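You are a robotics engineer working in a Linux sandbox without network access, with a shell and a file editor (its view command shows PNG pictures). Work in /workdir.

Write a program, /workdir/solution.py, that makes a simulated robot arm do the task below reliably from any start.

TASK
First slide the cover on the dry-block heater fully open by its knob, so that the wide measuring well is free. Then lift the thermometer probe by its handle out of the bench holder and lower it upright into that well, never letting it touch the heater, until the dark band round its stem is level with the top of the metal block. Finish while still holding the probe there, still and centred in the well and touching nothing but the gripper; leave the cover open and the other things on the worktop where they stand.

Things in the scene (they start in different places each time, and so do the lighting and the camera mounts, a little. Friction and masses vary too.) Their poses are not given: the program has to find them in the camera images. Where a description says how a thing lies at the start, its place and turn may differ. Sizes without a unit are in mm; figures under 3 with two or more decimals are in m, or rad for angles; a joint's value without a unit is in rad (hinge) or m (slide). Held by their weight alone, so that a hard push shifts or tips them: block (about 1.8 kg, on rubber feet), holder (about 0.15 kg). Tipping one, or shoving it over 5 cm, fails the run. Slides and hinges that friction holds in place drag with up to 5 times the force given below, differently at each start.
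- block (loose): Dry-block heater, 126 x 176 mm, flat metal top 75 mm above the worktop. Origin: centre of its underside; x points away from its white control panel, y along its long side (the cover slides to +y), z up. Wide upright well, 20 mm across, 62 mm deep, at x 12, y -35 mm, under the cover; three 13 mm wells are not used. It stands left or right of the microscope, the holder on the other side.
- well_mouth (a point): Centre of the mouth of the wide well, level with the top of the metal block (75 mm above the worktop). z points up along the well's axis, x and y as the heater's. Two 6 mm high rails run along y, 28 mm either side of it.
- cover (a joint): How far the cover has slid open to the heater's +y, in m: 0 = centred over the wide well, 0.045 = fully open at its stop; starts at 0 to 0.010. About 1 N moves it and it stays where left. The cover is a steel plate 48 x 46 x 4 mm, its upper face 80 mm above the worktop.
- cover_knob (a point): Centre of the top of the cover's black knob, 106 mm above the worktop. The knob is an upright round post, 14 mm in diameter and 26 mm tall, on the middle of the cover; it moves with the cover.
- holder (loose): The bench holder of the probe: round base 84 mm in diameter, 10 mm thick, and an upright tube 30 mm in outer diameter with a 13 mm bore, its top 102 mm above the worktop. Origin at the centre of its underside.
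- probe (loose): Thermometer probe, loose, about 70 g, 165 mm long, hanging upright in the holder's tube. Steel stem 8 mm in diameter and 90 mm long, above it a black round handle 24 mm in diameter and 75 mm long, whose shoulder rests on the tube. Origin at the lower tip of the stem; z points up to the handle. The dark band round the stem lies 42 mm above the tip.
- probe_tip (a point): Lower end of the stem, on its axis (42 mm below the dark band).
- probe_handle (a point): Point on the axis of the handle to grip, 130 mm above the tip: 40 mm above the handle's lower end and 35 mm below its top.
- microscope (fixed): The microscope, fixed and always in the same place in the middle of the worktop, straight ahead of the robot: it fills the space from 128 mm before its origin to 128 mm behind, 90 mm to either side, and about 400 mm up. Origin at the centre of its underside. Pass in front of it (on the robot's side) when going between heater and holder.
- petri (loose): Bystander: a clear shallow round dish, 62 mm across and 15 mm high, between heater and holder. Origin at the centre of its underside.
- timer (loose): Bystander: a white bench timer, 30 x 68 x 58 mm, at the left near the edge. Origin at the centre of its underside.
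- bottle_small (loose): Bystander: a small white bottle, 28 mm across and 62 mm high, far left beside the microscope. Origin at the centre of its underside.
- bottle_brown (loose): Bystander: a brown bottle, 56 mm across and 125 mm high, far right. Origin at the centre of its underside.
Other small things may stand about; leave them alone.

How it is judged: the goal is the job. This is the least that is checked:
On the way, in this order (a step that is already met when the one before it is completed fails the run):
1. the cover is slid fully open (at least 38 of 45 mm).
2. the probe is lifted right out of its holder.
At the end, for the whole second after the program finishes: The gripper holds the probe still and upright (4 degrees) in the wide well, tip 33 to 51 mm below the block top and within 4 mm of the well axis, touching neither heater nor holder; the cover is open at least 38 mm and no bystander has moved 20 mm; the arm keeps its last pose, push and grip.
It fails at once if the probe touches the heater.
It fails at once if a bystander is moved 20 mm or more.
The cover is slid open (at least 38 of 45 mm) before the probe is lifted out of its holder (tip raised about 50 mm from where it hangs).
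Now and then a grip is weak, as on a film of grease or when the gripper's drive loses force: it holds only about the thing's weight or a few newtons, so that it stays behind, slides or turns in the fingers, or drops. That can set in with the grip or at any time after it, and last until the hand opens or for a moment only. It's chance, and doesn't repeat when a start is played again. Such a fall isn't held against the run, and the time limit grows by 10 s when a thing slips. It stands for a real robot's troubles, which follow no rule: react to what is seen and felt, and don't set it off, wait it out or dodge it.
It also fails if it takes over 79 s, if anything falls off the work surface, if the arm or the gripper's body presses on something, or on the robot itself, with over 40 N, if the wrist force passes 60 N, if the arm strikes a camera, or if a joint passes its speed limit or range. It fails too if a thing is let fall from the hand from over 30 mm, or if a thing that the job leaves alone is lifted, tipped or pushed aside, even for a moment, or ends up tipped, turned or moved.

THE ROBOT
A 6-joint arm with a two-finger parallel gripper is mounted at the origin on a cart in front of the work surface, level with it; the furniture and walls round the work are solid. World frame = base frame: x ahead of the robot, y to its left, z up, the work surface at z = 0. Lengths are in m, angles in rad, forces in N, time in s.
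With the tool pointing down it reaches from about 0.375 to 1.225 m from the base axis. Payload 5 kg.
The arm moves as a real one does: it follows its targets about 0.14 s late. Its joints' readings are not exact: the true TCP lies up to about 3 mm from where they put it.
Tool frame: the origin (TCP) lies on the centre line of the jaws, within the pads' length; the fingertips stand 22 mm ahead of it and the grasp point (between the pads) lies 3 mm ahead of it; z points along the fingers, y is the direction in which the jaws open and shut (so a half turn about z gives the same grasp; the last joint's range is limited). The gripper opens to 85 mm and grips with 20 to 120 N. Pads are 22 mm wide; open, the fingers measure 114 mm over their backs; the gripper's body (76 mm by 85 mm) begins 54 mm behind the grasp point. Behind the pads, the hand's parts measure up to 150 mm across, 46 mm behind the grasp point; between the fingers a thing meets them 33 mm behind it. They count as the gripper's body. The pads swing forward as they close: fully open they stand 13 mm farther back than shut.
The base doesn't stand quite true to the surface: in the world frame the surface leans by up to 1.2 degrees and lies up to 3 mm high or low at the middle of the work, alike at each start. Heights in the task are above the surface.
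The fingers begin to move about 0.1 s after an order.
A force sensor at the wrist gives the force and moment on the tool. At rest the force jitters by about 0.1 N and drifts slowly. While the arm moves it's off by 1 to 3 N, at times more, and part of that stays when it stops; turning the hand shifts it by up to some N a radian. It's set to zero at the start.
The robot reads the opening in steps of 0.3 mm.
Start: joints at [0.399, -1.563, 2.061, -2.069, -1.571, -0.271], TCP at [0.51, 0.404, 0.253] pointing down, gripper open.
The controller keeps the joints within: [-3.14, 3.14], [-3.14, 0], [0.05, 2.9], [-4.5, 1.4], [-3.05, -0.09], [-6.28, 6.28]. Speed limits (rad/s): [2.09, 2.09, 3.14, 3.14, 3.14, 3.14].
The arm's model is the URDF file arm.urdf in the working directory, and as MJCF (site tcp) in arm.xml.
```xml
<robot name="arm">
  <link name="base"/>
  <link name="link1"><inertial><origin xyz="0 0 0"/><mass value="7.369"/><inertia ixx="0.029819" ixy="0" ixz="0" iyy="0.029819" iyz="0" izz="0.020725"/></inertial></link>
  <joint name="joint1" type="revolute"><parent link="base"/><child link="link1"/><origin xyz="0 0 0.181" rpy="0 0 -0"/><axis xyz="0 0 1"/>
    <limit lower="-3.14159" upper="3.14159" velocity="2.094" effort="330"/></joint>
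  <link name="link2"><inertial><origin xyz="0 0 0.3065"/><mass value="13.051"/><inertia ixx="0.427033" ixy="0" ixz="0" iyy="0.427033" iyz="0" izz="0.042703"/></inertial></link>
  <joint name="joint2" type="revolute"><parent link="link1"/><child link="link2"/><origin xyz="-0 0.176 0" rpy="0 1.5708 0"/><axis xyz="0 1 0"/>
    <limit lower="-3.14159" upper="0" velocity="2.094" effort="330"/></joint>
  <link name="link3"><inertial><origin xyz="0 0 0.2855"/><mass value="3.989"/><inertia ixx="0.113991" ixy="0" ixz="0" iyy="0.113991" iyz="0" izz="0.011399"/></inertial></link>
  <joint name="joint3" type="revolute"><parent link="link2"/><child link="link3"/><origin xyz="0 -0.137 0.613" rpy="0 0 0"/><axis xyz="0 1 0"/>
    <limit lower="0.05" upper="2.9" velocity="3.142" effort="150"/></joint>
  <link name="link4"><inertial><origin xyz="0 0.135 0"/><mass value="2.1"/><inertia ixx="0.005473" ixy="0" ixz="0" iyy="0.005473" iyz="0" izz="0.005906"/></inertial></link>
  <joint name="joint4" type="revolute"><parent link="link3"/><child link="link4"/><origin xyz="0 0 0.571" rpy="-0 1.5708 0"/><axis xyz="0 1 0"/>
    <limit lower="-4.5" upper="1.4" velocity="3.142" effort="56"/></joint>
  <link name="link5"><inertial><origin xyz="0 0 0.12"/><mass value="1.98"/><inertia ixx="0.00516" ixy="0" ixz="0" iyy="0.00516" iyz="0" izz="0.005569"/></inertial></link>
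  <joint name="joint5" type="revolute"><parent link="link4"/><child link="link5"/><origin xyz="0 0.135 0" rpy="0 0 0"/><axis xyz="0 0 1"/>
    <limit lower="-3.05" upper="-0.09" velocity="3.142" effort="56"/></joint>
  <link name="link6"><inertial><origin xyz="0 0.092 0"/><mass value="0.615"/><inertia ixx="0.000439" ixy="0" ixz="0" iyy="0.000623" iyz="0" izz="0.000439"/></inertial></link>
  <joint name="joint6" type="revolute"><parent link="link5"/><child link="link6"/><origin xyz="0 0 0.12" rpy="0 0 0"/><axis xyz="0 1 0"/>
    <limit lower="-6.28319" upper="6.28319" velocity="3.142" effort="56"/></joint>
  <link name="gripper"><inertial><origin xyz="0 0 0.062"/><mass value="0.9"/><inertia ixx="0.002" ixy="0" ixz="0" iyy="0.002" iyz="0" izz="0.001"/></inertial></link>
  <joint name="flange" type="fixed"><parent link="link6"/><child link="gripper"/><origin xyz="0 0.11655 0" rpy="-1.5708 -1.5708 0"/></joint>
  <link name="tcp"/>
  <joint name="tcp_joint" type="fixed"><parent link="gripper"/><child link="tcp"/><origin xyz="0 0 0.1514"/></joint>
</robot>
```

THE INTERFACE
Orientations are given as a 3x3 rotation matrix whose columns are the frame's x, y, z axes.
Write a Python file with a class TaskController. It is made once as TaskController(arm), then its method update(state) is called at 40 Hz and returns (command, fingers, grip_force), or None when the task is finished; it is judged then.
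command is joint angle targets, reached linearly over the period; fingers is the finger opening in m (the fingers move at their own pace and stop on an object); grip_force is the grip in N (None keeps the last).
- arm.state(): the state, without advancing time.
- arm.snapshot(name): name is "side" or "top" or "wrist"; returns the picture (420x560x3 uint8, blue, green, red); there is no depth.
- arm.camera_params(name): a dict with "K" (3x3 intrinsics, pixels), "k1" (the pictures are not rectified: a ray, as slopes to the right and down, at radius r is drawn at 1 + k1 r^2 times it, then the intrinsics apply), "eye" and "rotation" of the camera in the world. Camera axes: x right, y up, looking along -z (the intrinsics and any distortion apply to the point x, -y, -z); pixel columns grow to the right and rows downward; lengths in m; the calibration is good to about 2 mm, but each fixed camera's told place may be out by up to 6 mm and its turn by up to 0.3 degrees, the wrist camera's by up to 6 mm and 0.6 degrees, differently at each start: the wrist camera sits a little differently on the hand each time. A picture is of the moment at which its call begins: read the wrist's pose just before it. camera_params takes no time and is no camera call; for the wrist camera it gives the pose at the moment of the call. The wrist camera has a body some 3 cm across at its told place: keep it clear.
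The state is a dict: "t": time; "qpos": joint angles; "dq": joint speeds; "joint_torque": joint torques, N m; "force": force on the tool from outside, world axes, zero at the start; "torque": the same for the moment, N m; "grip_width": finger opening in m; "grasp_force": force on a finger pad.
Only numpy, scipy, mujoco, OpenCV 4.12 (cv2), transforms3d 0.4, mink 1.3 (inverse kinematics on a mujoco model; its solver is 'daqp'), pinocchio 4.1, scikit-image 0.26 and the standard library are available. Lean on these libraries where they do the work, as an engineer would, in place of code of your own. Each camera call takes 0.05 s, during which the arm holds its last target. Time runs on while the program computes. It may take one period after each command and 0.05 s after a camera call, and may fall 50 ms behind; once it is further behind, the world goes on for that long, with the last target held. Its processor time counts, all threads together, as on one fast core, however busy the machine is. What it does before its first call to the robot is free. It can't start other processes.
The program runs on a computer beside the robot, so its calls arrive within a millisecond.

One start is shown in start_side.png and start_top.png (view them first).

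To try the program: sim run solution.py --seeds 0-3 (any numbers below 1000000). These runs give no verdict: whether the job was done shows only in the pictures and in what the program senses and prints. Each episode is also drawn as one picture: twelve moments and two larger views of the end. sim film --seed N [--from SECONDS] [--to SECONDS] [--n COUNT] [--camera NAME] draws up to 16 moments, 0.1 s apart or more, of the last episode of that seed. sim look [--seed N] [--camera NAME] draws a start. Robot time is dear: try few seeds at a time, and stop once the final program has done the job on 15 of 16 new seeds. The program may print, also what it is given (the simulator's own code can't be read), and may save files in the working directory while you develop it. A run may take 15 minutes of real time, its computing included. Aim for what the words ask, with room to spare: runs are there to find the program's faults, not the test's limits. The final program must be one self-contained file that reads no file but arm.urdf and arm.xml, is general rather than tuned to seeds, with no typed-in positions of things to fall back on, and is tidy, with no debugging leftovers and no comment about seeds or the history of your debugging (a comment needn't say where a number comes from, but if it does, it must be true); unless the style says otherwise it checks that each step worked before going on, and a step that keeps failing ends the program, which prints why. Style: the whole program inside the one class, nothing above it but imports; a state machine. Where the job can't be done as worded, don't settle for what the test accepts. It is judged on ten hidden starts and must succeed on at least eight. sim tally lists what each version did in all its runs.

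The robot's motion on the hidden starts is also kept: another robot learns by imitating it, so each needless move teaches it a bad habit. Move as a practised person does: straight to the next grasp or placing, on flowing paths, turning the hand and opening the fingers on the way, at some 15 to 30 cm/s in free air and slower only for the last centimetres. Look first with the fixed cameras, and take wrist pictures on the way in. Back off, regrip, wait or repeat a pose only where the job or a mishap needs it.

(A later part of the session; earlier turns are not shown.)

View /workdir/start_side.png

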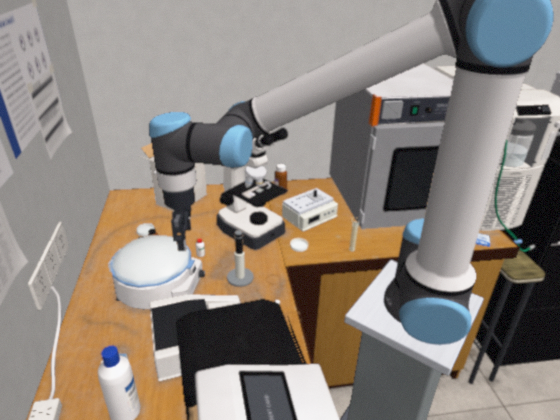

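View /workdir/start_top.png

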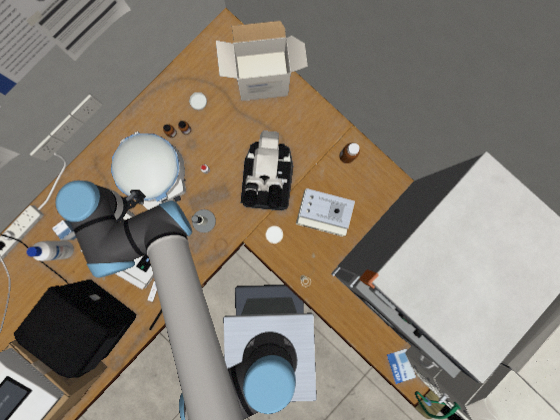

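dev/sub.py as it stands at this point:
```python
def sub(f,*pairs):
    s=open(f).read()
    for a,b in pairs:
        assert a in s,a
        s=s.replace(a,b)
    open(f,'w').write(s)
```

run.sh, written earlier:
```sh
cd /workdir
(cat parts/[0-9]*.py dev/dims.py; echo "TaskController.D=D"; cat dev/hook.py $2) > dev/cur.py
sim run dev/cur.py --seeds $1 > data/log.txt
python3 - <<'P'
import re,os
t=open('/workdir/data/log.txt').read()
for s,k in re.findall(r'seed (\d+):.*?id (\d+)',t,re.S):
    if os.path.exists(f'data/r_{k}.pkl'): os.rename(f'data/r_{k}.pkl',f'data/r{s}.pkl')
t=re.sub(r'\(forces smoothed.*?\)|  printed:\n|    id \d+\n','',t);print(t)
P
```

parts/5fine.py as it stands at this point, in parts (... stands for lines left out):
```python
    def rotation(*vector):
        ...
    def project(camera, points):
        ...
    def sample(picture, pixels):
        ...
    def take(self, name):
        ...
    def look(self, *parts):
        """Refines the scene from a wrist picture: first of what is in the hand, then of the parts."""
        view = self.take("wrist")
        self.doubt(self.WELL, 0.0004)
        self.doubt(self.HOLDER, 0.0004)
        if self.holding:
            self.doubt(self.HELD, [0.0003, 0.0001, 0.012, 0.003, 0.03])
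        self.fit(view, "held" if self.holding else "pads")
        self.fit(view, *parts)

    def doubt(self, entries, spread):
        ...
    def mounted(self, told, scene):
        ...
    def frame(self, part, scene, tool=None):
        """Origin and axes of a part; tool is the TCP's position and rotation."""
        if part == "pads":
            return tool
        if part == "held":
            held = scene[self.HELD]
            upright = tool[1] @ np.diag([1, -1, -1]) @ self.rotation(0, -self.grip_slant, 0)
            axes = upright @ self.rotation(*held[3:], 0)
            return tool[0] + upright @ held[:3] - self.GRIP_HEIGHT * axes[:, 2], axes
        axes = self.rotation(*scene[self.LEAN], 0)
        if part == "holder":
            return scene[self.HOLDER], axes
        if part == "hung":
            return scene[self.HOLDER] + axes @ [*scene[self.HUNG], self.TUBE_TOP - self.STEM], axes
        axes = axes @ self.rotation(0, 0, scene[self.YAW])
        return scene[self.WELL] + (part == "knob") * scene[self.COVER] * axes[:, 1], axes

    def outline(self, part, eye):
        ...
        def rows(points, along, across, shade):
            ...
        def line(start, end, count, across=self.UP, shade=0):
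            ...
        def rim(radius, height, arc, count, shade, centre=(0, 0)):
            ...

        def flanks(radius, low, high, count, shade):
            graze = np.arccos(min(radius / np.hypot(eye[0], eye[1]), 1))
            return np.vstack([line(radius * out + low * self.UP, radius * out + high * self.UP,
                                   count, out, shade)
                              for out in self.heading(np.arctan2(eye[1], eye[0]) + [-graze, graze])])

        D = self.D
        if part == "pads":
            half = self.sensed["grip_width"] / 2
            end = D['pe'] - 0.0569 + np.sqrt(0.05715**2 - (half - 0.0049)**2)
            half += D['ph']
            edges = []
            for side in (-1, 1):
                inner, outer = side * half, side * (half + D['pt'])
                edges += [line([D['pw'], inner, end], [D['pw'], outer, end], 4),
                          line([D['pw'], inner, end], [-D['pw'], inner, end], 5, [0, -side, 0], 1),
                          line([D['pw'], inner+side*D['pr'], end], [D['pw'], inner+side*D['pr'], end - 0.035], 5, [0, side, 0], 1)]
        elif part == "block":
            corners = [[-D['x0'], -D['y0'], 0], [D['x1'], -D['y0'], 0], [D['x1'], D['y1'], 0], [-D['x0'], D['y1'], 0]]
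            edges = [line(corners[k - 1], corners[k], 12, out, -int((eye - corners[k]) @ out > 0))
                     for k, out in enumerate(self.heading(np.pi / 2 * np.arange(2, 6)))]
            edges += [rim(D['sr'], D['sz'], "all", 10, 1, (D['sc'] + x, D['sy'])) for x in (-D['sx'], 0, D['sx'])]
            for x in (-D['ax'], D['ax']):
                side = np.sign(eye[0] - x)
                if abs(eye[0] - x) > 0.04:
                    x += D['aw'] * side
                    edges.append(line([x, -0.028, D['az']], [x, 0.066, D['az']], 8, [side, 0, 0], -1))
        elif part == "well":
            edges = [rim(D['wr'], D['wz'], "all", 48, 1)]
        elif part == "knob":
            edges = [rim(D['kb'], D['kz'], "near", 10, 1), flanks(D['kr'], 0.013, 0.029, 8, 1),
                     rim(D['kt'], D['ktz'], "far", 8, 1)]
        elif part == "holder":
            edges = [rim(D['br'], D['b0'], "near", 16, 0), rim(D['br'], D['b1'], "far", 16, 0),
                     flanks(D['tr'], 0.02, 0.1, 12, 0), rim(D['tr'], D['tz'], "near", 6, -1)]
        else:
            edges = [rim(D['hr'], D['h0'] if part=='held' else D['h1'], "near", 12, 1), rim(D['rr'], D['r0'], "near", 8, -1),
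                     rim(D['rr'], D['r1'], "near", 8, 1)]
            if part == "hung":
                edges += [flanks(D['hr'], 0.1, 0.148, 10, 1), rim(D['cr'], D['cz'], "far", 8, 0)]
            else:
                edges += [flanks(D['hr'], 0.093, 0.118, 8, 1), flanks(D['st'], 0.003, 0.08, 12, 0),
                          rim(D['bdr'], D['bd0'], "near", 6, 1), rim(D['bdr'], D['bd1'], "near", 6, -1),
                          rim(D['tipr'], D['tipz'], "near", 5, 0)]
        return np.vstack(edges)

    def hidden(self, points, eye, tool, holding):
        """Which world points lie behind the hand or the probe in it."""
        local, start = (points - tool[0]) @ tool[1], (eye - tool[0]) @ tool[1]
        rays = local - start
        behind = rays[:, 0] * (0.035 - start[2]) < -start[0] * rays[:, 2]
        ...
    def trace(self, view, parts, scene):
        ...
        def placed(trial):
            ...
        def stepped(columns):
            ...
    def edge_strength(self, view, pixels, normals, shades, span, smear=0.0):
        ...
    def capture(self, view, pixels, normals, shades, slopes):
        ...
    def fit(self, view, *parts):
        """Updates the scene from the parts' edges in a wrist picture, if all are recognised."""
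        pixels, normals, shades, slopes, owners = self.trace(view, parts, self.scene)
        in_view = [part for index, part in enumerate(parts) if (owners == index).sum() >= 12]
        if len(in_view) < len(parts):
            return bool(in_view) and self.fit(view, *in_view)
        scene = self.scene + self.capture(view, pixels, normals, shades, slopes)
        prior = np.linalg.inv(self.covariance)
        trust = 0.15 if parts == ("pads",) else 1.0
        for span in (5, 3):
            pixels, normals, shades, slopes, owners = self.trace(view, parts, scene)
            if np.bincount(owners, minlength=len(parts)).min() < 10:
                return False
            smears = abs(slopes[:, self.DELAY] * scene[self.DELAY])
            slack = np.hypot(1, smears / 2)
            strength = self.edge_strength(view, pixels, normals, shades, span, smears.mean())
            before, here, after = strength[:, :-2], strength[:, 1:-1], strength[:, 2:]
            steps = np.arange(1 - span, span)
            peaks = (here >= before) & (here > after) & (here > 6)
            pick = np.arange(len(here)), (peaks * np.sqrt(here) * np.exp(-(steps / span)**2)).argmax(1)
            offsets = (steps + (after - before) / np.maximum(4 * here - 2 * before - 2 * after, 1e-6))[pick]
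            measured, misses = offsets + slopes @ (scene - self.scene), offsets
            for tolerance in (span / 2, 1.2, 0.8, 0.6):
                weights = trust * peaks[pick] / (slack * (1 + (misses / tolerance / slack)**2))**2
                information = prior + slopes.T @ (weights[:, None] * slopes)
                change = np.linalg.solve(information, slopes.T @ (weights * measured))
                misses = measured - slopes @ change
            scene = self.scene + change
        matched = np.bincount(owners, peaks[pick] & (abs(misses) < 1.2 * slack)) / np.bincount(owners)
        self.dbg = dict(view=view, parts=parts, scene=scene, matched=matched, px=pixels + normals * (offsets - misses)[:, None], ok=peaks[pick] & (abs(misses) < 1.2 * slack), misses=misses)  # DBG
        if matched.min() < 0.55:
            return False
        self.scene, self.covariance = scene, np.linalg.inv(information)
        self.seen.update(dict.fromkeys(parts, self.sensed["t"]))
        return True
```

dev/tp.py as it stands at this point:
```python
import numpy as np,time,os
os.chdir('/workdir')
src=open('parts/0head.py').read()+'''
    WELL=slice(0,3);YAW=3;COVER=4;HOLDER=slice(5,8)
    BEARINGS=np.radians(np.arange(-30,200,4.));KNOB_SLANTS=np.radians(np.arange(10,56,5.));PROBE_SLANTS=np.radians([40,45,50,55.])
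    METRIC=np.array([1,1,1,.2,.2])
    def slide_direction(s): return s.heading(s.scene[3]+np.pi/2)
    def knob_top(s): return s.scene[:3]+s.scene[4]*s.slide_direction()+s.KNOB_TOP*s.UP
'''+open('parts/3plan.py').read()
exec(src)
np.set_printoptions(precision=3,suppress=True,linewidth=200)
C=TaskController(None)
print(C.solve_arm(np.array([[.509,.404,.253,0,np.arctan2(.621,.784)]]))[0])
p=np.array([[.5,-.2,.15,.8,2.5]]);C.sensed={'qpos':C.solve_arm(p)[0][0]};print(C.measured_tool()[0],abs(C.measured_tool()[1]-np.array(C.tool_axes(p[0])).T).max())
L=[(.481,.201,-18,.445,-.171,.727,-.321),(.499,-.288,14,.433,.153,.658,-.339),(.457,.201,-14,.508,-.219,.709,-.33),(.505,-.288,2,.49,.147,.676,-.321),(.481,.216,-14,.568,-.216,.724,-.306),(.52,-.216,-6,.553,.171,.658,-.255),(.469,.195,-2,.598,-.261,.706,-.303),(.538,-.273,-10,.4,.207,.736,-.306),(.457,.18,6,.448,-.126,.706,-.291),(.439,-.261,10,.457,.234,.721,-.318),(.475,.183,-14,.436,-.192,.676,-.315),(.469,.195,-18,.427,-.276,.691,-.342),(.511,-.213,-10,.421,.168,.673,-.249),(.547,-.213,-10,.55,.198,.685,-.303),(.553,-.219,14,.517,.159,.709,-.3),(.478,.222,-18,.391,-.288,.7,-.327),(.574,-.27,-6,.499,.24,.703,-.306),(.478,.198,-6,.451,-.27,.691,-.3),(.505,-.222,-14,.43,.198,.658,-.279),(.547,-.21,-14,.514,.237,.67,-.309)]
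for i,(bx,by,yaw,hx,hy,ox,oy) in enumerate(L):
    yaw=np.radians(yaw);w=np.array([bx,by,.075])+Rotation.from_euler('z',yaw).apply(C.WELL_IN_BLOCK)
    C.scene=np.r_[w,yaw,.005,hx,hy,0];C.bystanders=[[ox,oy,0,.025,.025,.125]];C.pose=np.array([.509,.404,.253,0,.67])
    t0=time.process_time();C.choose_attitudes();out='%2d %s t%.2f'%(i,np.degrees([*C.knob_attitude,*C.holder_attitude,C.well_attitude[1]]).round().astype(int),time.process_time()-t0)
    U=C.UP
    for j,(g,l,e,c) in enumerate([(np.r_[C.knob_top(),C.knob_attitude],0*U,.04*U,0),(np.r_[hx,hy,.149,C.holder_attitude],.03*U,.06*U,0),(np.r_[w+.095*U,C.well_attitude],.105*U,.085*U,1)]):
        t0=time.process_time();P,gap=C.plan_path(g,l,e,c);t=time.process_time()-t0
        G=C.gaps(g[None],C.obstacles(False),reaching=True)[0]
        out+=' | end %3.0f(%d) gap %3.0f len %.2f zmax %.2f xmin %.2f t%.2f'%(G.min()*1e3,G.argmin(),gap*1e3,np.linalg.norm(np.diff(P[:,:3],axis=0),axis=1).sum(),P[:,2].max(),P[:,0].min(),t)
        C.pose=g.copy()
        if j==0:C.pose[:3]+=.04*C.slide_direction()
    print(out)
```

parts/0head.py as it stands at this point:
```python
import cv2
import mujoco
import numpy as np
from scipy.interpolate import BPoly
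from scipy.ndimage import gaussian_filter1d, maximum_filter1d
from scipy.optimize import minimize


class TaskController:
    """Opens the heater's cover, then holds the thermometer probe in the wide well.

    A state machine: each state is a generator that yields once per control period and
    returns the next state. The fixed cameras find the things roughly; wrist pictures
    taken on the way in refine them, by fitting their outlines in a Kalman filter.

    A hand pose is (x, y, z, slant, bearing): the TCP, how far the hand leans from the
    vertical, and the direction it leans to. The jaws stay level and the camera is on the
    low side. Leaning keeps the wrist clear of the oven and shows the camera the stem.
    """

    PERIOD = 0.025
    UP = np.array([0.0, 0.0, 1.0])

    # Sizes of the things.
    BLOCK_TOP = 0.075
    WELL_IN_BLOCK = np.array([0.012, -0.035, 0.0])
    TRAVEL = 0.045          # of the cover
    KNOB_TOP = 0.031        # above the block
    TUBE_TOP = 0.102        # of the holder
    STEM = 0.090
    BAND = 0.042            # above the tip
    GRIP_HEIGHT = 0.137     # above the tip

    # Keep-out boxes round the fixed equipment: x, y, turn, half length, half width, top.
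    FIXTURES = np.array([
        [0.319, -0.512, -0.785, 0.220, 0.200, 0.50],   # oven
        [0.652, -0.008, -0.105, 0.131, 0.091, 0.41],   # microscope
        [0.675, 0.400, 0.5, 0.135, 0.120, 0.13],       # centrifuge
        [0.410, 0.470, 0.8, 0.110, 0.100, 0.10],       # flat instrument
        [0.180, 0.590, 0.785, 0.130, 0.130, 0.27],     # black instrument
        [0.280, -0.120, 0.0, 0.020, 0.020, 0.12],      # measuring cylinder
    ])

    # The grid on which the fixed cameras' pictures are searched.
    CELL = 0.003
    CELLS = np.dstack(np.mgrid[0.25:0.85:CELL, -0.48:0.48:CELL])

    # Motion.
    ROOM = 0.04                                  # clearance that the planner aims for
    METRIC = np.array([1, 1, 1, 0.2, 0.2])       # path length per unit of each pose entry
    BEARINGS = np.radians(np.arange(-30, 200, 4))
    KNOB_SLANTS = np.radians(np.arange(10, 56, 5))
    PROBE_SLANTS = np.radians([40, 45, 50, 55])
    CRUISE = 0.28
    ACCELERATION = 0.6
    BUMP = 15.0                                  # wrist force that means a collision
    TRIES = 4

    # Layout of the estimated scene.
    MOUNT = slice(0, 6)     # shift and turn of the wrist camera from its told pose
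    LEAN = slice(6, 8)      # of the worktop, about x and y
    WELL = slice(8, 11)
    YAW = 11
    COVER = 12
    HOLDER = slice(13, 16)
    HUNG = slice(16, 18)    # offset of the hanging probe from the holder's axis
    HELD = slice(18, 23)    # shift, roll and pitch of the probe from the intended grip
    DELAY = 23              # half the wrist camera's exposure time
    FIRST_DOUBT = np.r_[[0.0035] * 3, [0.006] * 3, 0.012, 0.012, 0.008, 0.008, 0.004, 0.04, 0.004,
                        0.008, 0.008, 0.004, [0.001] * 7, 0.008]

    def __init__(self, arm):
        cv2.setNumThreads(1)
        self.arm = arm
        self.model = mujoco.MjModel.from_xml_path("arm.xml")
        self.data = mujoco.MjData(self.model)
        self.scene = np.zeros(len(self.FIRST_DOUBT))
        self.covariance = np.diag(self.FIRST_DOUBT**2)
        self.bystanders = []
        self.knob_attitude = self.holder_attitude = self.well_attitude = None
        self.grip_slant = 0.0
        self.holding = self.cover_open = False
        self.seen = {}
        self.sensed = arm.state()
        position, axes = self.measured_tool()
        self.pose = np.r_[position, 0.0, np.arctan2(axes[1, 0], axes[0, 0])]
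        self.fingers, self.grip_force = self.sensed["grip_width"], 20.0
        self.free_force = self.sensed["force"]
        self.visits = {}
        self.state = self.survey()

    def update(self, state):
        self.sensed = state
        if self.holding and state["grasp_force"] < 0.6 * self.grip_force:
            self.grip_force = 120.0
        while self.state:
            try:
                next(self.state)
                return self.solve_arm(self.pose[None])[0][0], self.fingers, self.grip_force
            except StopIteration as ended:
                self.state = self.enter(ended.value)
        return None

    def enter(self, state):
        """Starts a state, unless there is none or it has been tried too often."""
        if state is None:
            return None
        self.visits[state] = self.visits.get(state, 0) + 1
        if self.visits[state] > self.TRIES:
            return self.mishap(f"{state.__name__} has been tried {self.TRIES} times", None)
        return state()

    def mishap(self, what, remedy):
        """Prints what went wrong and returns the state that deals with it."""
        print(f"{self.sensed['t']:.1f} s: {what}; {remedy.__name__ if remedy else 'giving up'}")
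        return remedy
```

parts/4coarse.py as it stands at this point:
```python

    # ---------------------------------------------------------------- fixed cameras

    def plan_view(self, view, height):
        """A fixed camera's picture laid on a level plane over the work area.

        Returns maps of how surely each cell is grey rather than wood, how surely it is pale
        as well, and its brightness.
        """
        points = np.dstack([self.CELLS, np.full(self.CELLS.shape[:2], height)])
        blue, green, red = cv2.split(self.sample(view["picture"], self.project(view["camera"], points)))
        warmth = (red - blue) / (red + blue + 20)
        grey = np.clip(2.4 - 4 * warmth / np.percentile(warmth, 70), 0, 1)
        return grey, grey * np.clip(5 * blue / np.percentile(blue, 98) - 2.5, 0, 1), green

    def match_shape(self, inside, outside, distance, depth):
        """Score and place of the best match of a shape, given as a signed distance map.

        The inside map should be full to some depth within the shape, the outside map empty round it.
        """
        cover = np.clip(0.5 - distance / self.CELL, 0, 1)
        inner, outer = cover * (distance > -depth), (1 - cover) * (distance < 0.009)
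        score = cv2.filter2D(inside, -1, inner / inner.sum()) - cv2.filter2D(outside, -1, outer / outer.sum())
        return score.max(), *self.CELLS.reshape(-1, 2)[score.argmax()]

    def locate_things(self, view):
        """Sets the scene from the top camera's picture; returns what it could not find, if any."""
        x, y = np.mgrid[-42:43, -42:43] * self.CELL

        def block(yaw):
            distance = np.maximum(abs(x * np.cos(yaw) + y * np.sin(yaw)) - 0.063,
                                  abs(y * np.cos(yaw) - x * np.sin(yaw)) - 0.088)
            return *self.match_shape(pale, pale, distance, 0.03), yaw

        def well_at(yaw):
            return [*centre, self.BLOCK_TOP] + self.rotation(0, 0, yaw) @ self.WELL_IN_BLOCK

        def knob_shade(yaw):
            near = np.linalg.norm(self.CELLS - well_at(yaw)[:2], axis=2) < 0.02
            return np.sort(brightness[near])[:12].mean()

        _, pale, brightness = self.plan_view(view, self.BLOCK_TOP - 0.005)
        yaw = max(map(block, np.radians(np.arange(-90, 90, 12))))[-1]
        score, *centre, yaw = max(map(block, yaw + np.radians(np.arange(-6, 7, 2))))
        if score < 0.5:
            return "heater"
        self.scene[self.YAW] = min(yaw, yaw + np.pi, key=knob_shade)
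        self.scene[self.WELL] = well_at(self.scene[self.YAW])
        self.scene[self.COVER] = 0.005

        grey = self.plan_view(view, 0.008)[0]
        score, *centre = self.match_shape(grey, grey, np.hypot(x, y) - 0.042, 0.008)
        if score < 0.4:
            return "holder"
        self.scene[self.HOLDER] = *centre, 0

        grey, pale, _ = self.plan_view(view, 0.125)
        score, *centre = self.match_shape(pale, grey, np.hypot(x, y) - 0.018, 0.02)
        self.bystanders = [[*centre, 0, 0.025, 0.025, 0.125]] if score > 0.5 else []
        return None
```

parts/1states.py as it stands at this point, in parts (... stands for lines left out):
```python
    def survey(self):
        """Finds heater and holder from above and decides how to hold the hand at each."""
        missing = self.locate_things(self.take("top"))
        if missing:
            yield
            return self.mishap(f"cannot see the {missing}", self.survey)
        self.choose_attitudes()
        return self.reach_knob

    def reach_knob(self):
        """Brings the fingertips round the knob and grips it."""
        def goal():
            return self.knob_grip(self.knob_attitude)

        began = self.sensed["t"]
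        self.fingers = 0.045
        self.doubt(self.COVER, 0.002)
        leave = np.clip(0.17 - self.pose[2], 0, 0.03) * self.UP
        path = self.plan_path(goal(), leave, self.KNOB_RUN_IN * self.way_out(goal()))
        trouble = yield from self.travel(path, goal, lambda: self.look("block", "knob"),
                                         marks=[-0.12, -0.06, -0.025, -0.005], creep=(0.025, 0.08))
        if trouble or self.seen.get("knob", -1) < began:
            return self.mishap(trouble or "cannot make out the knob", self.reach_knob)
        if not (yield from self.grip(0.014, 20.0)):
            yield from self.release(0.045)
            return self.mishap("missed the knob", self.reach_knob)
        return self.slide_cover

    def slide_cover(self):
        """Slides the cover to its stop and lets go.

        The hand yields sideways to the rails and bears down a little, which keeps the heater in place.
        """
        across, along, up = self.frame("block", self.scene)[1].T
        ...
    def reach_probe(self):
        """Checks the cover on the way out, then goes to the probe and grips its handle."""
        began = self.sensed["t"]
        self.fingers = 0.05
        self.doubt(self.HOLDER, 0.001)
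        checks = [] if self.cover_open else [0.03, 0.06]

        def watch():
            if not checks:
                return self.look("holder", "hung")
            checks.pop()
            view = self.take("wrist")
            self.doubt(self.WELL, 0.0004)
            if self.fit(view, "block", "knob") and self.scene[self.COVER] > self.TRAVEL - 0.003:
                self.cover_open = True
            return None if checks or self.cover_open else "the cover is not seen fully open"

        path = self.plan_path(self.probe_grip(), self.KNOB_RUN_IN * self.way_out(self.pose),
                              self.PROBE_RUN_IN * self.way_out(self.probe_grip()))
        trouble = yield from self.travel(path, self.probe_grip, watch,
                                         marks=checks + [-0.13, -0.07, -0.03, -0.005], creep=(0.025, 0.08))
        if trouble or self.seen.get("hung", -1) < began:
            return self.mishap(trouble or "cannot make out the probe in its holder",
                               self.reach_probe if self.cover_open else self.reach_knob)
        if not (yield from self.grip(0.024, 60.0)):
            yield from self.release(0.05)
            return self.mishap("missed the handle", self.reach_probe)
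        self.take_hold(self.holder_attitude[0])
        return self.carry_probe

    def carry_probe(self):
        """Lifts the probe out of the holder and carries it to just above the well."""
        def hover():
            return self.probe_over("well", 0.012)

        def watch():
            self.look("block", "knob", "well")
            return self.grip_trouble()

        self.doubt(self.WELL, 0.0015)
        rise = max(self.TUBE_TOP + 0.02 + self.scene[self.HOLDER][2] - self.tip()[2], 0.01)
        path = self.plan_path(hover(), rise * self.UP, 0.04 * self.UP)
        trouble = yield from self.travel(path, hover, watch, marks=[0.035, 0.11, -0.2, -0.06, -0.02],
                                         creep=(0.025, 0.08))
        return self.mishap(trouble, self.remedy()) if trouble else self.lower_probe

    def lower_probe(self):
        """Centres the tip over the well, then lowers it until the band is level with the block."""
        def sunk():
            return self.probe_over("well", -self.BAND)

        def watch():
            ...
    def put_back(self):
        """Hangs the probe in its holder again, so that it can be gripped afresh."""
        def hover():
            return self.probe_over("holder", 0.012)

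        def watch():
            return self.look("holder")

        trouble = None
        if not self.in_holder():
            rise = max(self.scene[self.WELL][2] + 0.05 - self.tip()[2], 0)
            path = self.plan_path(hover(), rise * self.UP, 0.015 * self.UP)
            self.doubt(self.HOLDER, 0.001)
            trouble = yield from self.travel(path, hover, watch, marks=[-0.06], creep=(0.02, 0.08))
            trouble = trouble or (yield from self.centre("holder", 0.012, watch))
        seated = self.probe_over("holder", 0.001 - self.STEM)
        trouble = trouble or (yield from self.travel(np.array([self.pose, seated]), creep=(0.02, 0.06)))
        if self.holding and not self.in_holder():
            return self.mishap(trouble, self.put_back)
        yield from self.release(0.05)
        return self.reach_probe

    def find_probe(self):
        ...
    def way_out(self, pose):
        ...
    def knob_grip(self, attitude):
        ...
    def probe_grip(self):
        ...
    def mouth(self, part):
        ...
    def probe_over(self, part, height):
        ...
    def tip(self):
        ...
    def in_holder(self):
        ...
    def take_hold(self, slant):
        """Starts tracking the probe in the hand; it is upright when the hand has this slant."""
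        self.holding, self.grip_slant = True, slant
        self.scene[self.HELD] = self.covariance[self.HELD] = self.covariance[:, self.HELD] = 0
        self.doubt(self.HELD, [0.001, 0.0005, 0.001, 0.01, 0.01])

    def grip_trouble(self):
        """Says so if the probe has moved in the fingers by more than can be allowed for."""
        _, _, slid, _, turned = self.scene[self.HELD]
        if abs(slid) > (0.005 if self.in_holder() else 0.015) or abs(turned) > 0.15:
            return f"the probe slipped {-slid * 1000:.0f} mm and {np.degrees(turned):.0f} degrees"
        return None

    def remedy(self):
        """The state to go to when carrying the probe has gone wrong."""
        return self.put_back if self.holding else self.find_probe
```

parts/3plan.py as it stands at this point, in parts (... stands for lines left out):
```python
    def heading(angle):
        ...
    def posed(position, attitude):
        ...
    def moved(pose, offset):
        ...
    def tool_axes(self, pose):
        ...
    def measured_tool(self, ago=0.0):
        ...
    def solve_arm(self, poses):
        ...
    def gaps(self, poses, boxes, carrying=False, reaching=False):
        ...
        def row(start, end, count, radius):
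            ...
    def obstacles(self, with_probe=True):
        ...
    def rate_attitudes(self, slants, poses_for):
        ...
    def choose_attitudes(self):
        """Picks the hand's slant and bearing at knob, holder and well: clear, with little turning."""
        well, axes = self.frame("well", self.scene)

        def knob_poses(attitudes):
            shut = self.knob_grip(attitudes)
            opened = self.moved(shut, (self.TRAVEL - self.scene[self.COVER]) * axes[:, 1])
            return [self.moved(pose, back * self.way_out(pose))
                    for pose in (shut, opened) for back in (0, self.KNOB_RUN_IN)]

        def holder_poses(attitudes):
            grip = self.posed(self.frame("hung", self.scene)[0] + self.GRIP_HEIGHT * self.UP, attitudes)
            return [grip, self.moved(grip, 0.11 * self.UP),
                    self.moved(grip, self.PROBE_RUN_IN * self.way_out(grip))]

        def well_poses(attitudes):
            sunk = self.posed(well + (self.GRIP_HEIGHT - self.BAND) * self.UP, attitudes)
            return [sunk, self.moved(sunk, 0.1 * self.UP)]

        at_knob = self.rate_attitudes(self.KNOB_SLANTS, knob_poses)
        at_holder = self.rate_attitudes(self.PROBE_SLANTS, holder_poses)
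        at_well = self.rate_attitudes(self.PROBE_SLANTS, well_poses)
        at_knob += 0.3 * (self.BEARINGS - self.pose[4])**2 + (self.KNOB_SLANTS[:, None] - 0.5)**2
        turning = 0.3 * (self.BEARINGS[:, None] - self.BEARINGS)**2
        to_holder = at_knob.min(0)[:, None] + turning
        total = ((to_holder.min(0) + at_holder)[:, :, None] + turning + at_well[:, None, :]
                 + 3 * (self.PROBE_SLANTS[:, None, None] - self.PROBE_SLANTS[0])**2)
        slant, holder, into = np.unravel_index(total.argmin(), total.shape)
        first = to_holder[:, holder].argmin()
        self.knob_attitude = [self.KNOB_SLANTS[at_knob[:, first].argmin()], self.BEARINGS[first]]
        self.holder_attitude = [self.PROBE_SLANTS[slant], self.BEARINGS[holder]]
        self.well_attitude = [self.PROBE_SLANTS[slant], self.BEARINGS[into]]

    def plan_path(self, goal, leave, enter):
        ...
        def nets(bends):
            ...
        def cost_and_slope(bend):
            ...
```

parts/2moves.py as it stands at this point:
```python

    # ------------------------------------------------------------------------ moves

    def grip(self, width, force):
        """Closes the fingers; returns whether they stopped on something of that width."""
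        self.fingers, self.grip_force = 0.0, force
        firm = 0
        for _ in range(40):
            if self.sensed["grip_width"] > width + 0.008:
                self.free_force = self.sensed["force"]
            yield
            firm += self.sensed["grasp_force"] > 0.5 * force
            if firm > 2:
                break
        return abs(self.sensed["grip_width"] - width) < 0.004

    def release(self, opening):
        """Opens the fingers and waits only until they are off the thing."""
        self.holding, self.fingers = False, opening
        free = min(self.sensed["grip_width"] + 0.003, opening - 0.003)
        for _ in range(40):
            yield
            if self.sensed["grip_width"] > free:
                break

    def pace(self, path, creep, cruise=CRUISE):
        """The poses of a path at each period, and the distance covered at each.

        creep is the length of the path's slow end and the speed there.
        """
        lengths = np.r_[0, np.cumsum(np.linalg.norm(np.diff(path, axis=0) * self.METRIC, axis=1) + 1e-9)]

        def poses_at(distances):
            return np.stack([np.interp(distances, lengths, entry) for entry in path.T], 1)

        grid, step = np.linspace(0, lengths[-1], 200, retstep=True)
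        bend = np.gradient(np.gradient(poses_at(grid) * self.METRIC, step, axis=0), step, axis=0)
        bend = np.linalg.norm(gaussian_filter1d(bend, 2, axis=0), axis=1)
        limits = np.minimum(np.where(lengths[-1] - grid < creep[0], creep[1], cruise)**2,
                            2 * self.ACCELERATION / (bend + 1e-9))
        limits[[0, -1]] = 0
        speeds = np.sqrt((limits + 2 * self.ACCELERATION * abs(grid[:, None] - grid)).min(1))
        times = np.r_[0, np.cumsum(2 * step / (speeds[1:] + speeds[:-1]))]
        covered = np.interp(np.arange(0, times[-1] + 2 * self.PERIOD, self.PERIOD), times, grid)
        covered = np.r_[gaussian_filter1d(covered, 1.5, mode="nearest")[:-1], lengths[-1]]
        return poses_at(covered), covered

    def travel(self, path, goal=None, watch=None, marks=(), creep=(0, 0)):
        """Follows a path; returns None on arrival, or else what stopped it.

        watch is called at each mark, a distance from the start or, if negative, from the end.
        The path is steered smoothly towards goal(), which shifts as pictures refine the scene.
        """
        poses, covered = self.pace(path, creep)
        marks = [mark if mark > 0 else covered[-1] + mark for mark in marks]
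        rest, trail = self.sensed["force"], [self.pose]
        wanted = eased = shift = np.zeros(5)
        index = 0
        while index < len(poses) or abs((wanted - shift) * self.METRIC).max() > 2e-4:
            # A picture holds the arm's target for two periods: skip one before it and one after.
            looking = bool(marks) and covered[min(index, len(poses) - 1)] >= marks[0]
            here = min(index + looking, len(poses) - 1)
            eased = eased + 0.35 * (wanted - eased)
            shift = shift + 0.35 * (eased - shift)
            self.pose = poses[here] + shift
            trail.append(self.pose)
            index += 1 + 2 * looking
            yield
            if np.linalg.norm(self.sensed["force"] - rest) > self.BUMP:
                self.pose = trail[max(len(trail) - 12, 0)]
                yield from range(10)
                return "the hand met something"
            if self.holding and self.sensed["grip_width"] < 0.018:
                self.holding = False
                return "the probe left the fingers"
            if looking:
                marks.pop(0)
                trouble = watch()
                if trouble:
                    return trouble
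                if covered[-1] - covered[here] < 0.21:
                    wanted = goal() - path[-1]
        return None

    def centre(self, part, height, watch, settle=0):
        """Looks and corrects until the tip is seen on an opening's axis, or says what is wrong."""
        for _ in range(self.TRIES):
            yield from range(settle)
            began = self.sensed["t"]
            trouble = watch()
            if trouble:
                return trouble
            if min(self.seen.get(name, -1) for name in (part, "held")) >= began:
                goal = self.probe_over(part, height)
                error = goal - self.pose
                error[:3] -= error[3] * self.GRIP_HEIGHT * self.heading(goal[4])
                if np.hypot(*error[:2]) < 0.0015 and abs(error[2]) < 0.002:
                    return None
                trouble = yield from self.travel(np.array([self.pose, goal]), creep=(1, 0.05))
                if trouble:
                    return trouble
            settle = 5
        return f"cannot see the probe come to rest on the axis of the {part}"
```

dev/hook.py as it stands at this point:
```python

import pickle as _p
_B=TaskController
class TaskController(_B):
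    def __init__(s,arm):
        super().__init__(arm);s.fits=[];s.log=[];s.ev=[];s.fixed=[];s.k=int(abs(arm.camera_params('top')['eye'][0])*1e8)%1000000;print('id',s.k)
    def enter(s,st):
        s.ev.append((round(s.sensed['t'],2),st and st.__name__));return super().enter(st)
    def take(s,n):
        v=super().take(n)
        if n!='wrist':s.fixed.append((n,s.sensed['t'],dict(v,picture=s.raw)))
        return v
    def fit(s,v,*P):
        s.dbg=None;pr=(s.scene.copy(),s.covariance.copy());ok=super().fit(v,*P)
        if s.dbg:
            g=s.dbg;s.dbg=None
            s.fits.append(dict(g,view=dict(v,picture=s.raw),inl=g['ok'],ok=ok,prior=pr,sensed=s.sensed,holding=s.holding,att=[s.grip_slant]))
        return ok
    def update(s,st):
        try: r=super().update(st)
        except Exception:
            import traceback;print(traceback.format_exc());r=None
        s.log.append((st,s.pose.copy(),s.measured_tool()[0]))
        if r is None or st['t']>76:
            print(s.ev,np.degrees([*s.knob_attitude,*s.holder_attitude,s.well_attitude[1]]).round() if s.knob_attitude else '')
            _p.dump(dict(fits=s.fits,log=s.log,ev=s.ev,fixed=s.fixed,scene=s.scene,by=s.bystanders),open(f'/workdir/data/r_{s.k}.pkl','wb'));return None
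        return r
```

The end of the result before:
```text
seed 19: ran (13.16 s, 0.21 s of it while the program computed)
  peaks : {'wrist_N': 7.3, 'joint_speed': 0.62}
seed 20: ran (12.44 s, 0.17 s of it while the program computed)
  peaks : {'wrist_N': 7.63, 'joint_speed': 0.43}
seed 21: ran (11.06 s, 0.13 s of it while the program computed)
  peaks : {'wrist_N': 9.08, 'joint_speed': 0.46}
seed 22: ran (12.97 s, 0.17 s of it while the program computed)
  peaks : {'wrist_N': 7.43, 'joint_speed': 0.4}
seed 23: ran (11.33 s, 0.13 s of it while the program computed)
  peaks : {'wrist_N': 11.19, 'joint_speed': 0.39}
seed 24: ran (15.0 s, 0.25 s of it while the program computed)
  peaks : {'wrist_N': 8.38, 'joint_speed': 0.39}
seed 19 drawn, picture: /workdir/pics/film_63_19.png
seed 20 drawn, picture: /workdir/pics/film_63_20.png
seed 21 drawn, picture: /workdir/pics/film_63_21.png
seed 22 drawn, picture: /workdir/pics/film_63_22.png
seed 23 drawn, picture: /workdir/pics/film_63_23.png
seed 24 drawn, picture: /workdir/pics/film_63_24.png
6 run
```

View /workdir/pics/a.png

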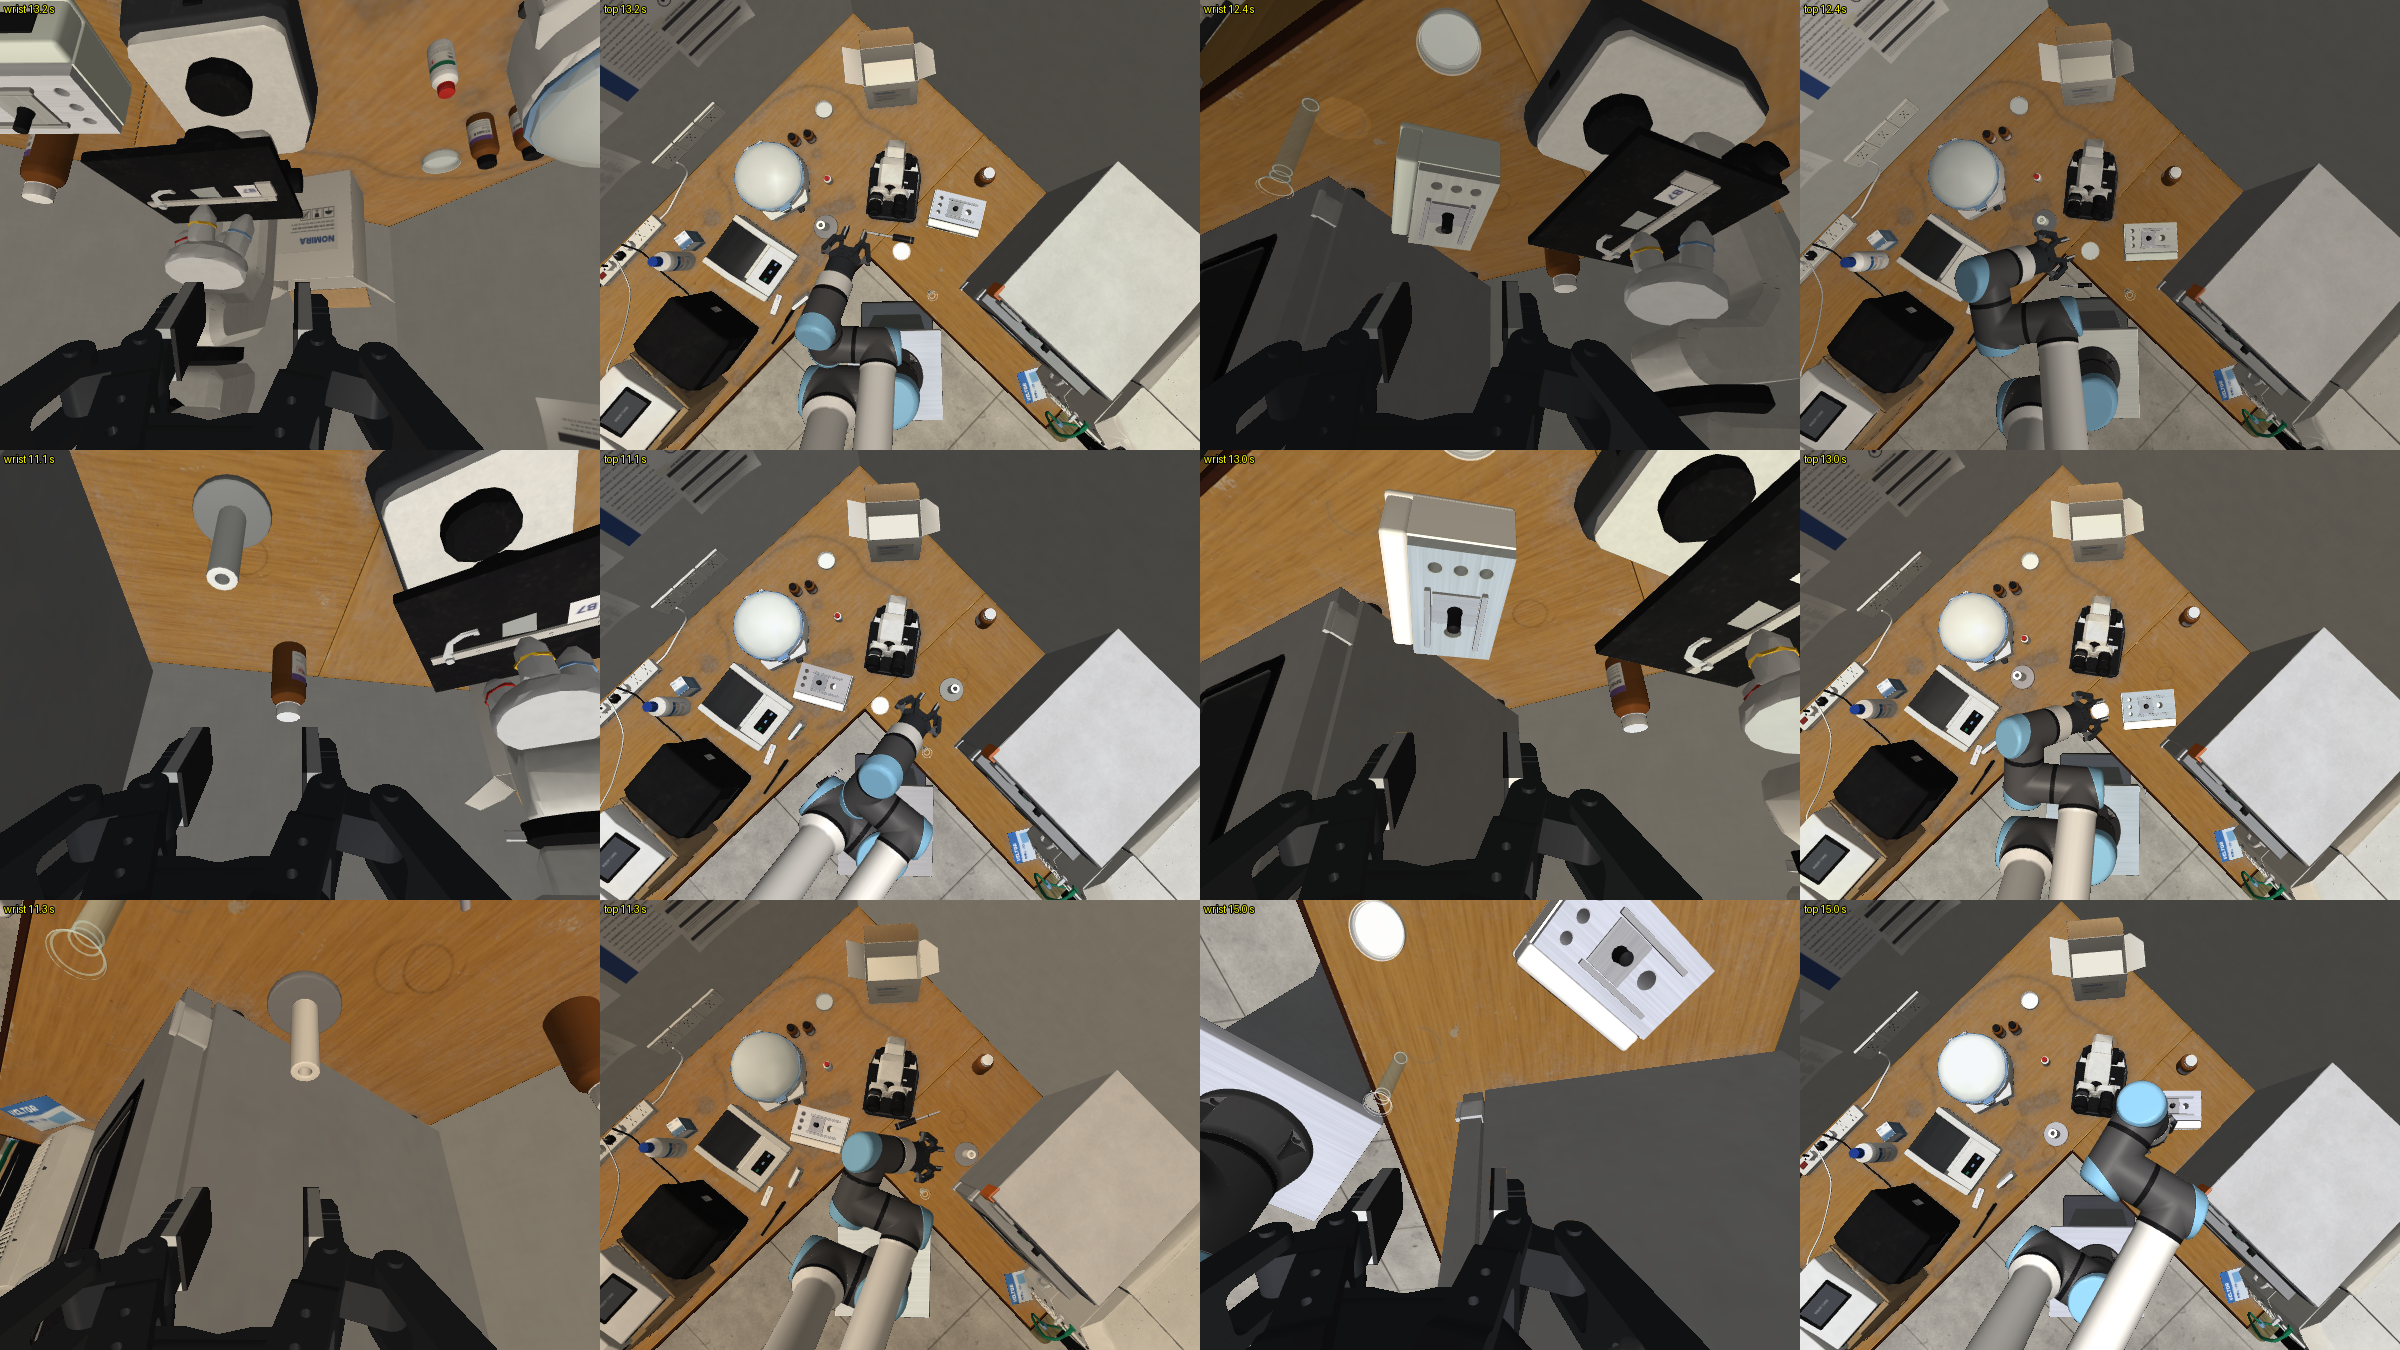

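```bash
cd /workdir; python3 - <<'E'
import sys;sys.path.insert(0,'dev')
from sub import sub
s=open('parts/5fine.py').read()
a=s.index('        D = self.D');b=s.index('        return np.vstack(edges)')
s=s[:a]+'''        # Sizes as they appear in pictures, with the chamfers and facets.
        if part == "pads":
            half = self.sensed["grip_width"] / 2 - 0.0003
            end = np.sqrt(0.05715**2 - (half - 0.0046)**2) - 0.0368  # the pads swing on links
            edges = []
            for side in (-1, 1):
                corner, out = np.array([0.011, side * half, end]), np.array([0, side, 0])
                skyline = [-0.022, 0, 0] if side * eye[1] < half else [0, 0, -0.03]
                edges += [line(corner, corner + 0.007 * out, 4),
                          line(corner, corner + skyline, 5, -out, 1),
                          line(corner + 0.002 * out, corner + 0.002 * out - [0, 0, 0.035], 5, out, 1)]
        elif part == "block":
            corners = [[-0.046, -0.05, 0], [0.05, -0.05, 0], [0.05, 0.12, 0], [-0.046, 0.12, 0]]
            edges = [line(corners[k - 1], corners[k], 12, out, -int((eye - corners[k]) @ out > 0))
                     for k, out in enumerate(self.heading(np.pi / 2 * np.arange(2, 6)))]
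            edges += [rim(0.0065, -0.001, "all", 10, 1, (x, 0.097)) for x in (-0.022, 0.002, 0.026)]
            for rail in (-0.0285, 0.0285):
                if abs(eye[0] - rail) > 0.04:
                    side = np.sign(eye[0] - rail)
                    x = rail + 0.0027 * side
                    edges.append(line([x, -0.028, 0.0053], [x, 0.066, 0.0053], 8, [side, 0, 0], -1))
        elif part == "well":
            edges = [rim(0.010, -0.001, "all", 48, 1)]
        elif part == "knob":
            edges = [rim(0.0079, 0.0052, "near", 10, 1), flanks(0.0069, 0.013, 0.029, 8, 1),
                     rim(0.0066, 0.0288, "far", 8, 1)]
        elif part == "holder":
            base = rim(0.0411, 0.0092, "far", 16, 0)  # its middle is behind the tube
            edges = [rim(0.0411, 0.0012, "near", 16, 0), base[:5], base[-5:],
                     flanks(0.0148, 0.03, 0.1, 12, 0), rim(0.0148, 0.1019, "near", 6, -1)]
        else:
            edges = [rim(0.0117, 0.0917, "near", 12, 1),  # shoulder, then the handle's grey ring
                     rim(0.0117, 0.1498, "near", 8, -1), rim(0.0117, 0.1542, "near", 8, 1)]
            if part == "hung":
                edges += [flanks(0.0117, 0.1, 0.148, 10, 1), rim(0.0099, 0.1647, "far", 8, 0)]
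            else:
                edges += [flanks(0.0117, 0.093, 0.118, 8, 1), flanks(0.004, 0.003, 0.08, 10, 0),
                          rim(0.0039, 0.0404, "near", 6, 1), rim(0.0039, 0.0437, "near", 6, -1),
                          rim(0.0035, 0.0008, "near", 5, 0)]
'''+s[b:]
open('parts/5fine.py','w').write(s)
sub('parts/5fine.py',('''        self.fit(view, "held" if self.holding else "pads")
''','''            self.blind_looks = 0 if self.fit(view, "held") else self.blind_looks + 1
        else:
            self.fit(view, "pads")
'''),('''"""Origin and axes of a part; tool is the TCP's position and rotation."""''','''"""Origin and axes of a part; tool is the TCP's position and rotation.

        The probe is the part "hung" in its holder and "held" in the hand.
        """'''),("if all are recognised.","if all in view are recognised."))
sub('parts/0head.py',("        self.seen = {}\n","        self.seen = {}          # when each part was last recognised\n        self.blind_looks = 0    # pictures in a row that did not show the held probe\n"),
("The fixed cameras find","The top camera finds"),("the fixed cameras' pictures are","the top camera's picture is"),
("        self.sensed = state\n",'        """Runs the state machine for one period."""\n        self.sensed = state\n'),("self.grip_force = 120.0","self.grip_force = 120.0  # the grip has gone weak"),
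("        self.state = self.survey()","        self.state = self.enter(self.survey)"))
sub('parts/4coarse.py',("---------------------------------------------------------------- fixed cameras","------------------------------------------------------------------- top camera"),("A fixed camera's picture","The top camera's picture"),("        grey, pale, _ = self.plan_view(view, 0.125)","        # The brown bottle, found by its white cap, is the one bystander tall enough to be hit.\n        grey, pale, _ = self.plan_view(view, 0.125)"))
s=open('parts/1states.py').read()
a=s.index('        if self.holding and not self.in_holder():');b=s.index('    # ------',a)
s=s[:a]+'''        if trouble and not (self.holding and self.in_holder()):
            return self.mishap(trouble, self.remedy())
        yield from self.release(self.PROBE_OPENING)
        self.doubt(self.HUNG, 0.001)
        if not self.look("holder", "hung"):
            return self.mishap("cannot make out the probe in its holder", self.reach_probe)
        trouble = yield from self.travel(np.array([self.pose, self.probe_grip()]), creep=(1, 0.08))
        return self.mishap(trouble, self.reach_probe) if trouble else self.grip_probe

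    def reopen(self):
        """Opens the empty fingers above a probe that stayed behind in its holder."""
        self.fingers = self.PROBE_OPENING
        yield from range(12)
        return self.reach_probe

'''+s[b:]
open('parts/1states.py','w').write(s)
sub('parts/1states.py',('''has gone wrong."""
        return self.put_back if self.holding else self.find_probe
''','''has gone wrong; None if it has fallen."""
        if self.holding:
            return self.put_back
        x, y, _ = self.tip() - self.mouth("holder")[0]
        return self.reopen if np.hypot(x, y) < 0.03 else None
'''),('''        _, _, slid, _, turned''','''        if self.blind_looks > 1:
            return "cannot make out the probe in the fingers"
        _, _, slid, _, turned'''),("self.holding, self.grip_slant = True, slant","self.holding, self.grip_slant, self.blind_looks = True, slant, 0"),
("        self.choose_attitudes()\n","        if not self.choose_attitudes():\n            return self.mishap(\"there is no room for the arm at the heater or the holder\", None)\n"))
sub('parts/3plan.py',("self.BEARINGS[into]]\n","self.BEARINGS[into]]\n        return total.min() < 30\n"),('''clear, with little turning."""''','''clear, with little turning.

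        Returns False if even the best choice reaches well into a keep-out box.
        """'''))
sub('parts/2moves.py',('''            began = self.sensed["t"]
''','''            began, slid = self.sensed["t"], self.scene[self.HELD][2]
'''),('''            if min(self.seen''','''            steady = abs(self.scene[self.HELD][2] - slid) < 0.0005
            if steady and min(self.seen'''),("is seen on an opening's axis, or says what is wrong.","is seen steady on an opening's axis, or says why not."))
sub('dev/hook.py',("super().__init__(arm);s.fits=[];s.log=[];s.ev=[]","s.ev=[];super().__init__(arm);s.fits=[];s.log=[];s.ev=[]"))
E
cat > dev/build.sh <<'E'
cd /workdir; cat parts/[0-9]*.py | grep -v '# DBG' > solution.py
E
bash dev/build.sh
cat > dev/inj.py <<'E'
_C=TaskController
class TaskController(_C):
    """faults: knob lost mid-slide; probe stays behind; big slip over the heater"""
    def update(s,st):
        r=super().update(st)
        if r is None:return None
        T=lambda n:[t for t,m in s.ev if m==n];now=s.ev[-1][1];dt=st['t']-s.ev[-1][0]
        if now=='slide_cover' and len(T(now))==1 and dt>.25:return r[0],.06,r[2]
        if len(T('carry_probe'))==1 and s.holding:return r[0],.0255,r[2]
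        return r
    def grip_trouble(s):
        if s.ev[-1][1]=='lower_probe' and s.visits[s.lower_probe]==1 and s.tip()[2]<.06:return 'injected'
        return super().grip_trouble()
E
cat > dev/touch.py <<'E'
_C=TaskController
class TaskController(_C):
    def lower_probe(s):
        r=yield from super().lower_probe()
        if r:return r
        p0=s.pose.copy();c=s.measured_tool()[0];out=[]
        for a in [0,np.pi,np.pi/2,-np.pi/2]:
            s.pose=p0.copy();yield from range(20);f=[]
            for _ in range(6):f.append(s.sensed['force']);yield
            d=s.heading(p0[4]+a)
            for i in range(130):
                s.pose=s.moved(p0,d*min(i*.0002,.002+i*.00006));yield
                if i>22 and (s.sensed['force']-np.mean(f,0))@d<-.7:break
            out.append(round(float((s.measured_tool()[0]-p0[:3])@d*1e3),1))
        print('touch back/fwd/left/right',out)
E
bash dev/run.sh 21,24 dev/inj.py; bash dev/run.sh 9,19,23 dev/touch.py
```

```text
seed 21: ran (8.28 s, 0.13 s of it while the program computed)
  peaks : {'wrist_N': 5.75, 'joint_speed': 0.31}
    3.8 s: the cover is not seen fully open; reach_knob
    4.8 s: cannot make out the knob; reach_knob
    5.9 s: cannot make out the knob; reach_knob
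    7.0 s: cannot make out the knob; reach_knob
    7.0 s: reach_knob has been tried 4 times; giving up
    [(0.0, 'reach_knob'), (2.33, 'slide_cover'), (3.23, 'reach_probe'), (3.76, 'reach_knob'), (4.78, 'reach_knob'), (5.88, 'reach_knob'), (6.98, 'reach_knob')] [ 15.  74.  40. 142. 142.]
seed 24: ran (30.27 s, 0.4 s of it while the program computed)
  peaks : {'wrist_N': 8.58, 'joint_speed': 0.4}
    6.0 s: the cover is not seen fully open; reach_knob
    12.7 s: the probe slipped 16 mm and 0 degrees; put_back
    18.6 s: injected; put_back
    Done: tip 41.8 mm deep, 0.5 mm from the well's centre
    [(0.0, 'reach_knob'), (4.62, 'slide_cover'), (5.54, 'reach_probe'), (6.02, 'reach_knob'), (7.37, 'slide_cover'), (8.09, 'reach_probe'), (11.94, 'grip_probe'), (12.27, 'carry_probe'), (12.7, 'put_back'), (13.95, 'grip_probe'), (14.28, 'carry_probe'), (17.9, 'lower_probe'), (18.62, 'put_back'), (23.62, 'grip_probe'), (23.95, 'carry_probe'), (27.62, 'lower_probe'), (28.93, None)] [30.  2. 40. 74. 14.]
seed 21 drawn, picture: /workdir/pics/film_65_21.png
seed 24 drawn, picture: /workdir/pics/film_65_24.png
2 run

seed 9: ran (25.63 s, 0.16 s of it while the program computed)
  peaks : {'wrist_N': 7.13, 'joint_speed': 0.55}
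    Done: tip 41.8 mm deep, 0.5 mm from the well's centre
    touch back/fwd/left/right [5.9, 6.9, 6.4, 6.3]
    [(0.0, 'reach_knob'), (4.11, 'slide_cover'), (5.06, 'reach_probe'), (8.16, 'grip_probe'), (8.48, 'carry_probe'), (12.36, 'lower_probe'), (24.33, None)] [50. 98. 55. 90. 18.]
seed 19: ran (25.67 s, 0.19 s of it while the program computed)
  peaks : {'wrist_N': 7.35, 'joint_speed': 0.62}
    Done: tip 42.0 mm deep, 0.5 mm from the well's centre
    touch back/fwd/left/right [6.6, 6.6, 6.7, 6.0]
    [(0.0, 'reach_knob'), (4.39, 'slide_cover'), (5.37, 'reach_probe'), (8.57, 'grip_probe'), (8.89, 'carry_probe'), (12.22, 'lower_probe'), (24.37, None)] [ 45. 154.  55. 166. 150.]
seed 23: ran (23.16 s, 0.16 s of it while the program computed)
  peaks : {'wrist_N': 11.19, 'joint_speed': 0.45}
    Done: tip 41.7 mm deep, 0.4 mm from the well's centre
    touch back/fwd/left/right [6.0, 6.6, 5.9, 6.2]
    [(0.0, 'reach_knob'), (2.36, 'slide_cover'), (3.36, 'reach_probe'), (6.71, 'grip_probe'), (7.03, 'carry_probe'), (10.23, 'lower_probe'), (21.86, None)] [20. 70. 40. 74. 74.]
seed 9 drawn, picture: /workdir/pics/film_68_9.png
seed 19 drawn, picture: /workdir/pics/film_68_19.png
seed 23 drawn, picture: /workdir/pics/film_68_23.png
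3 run
```

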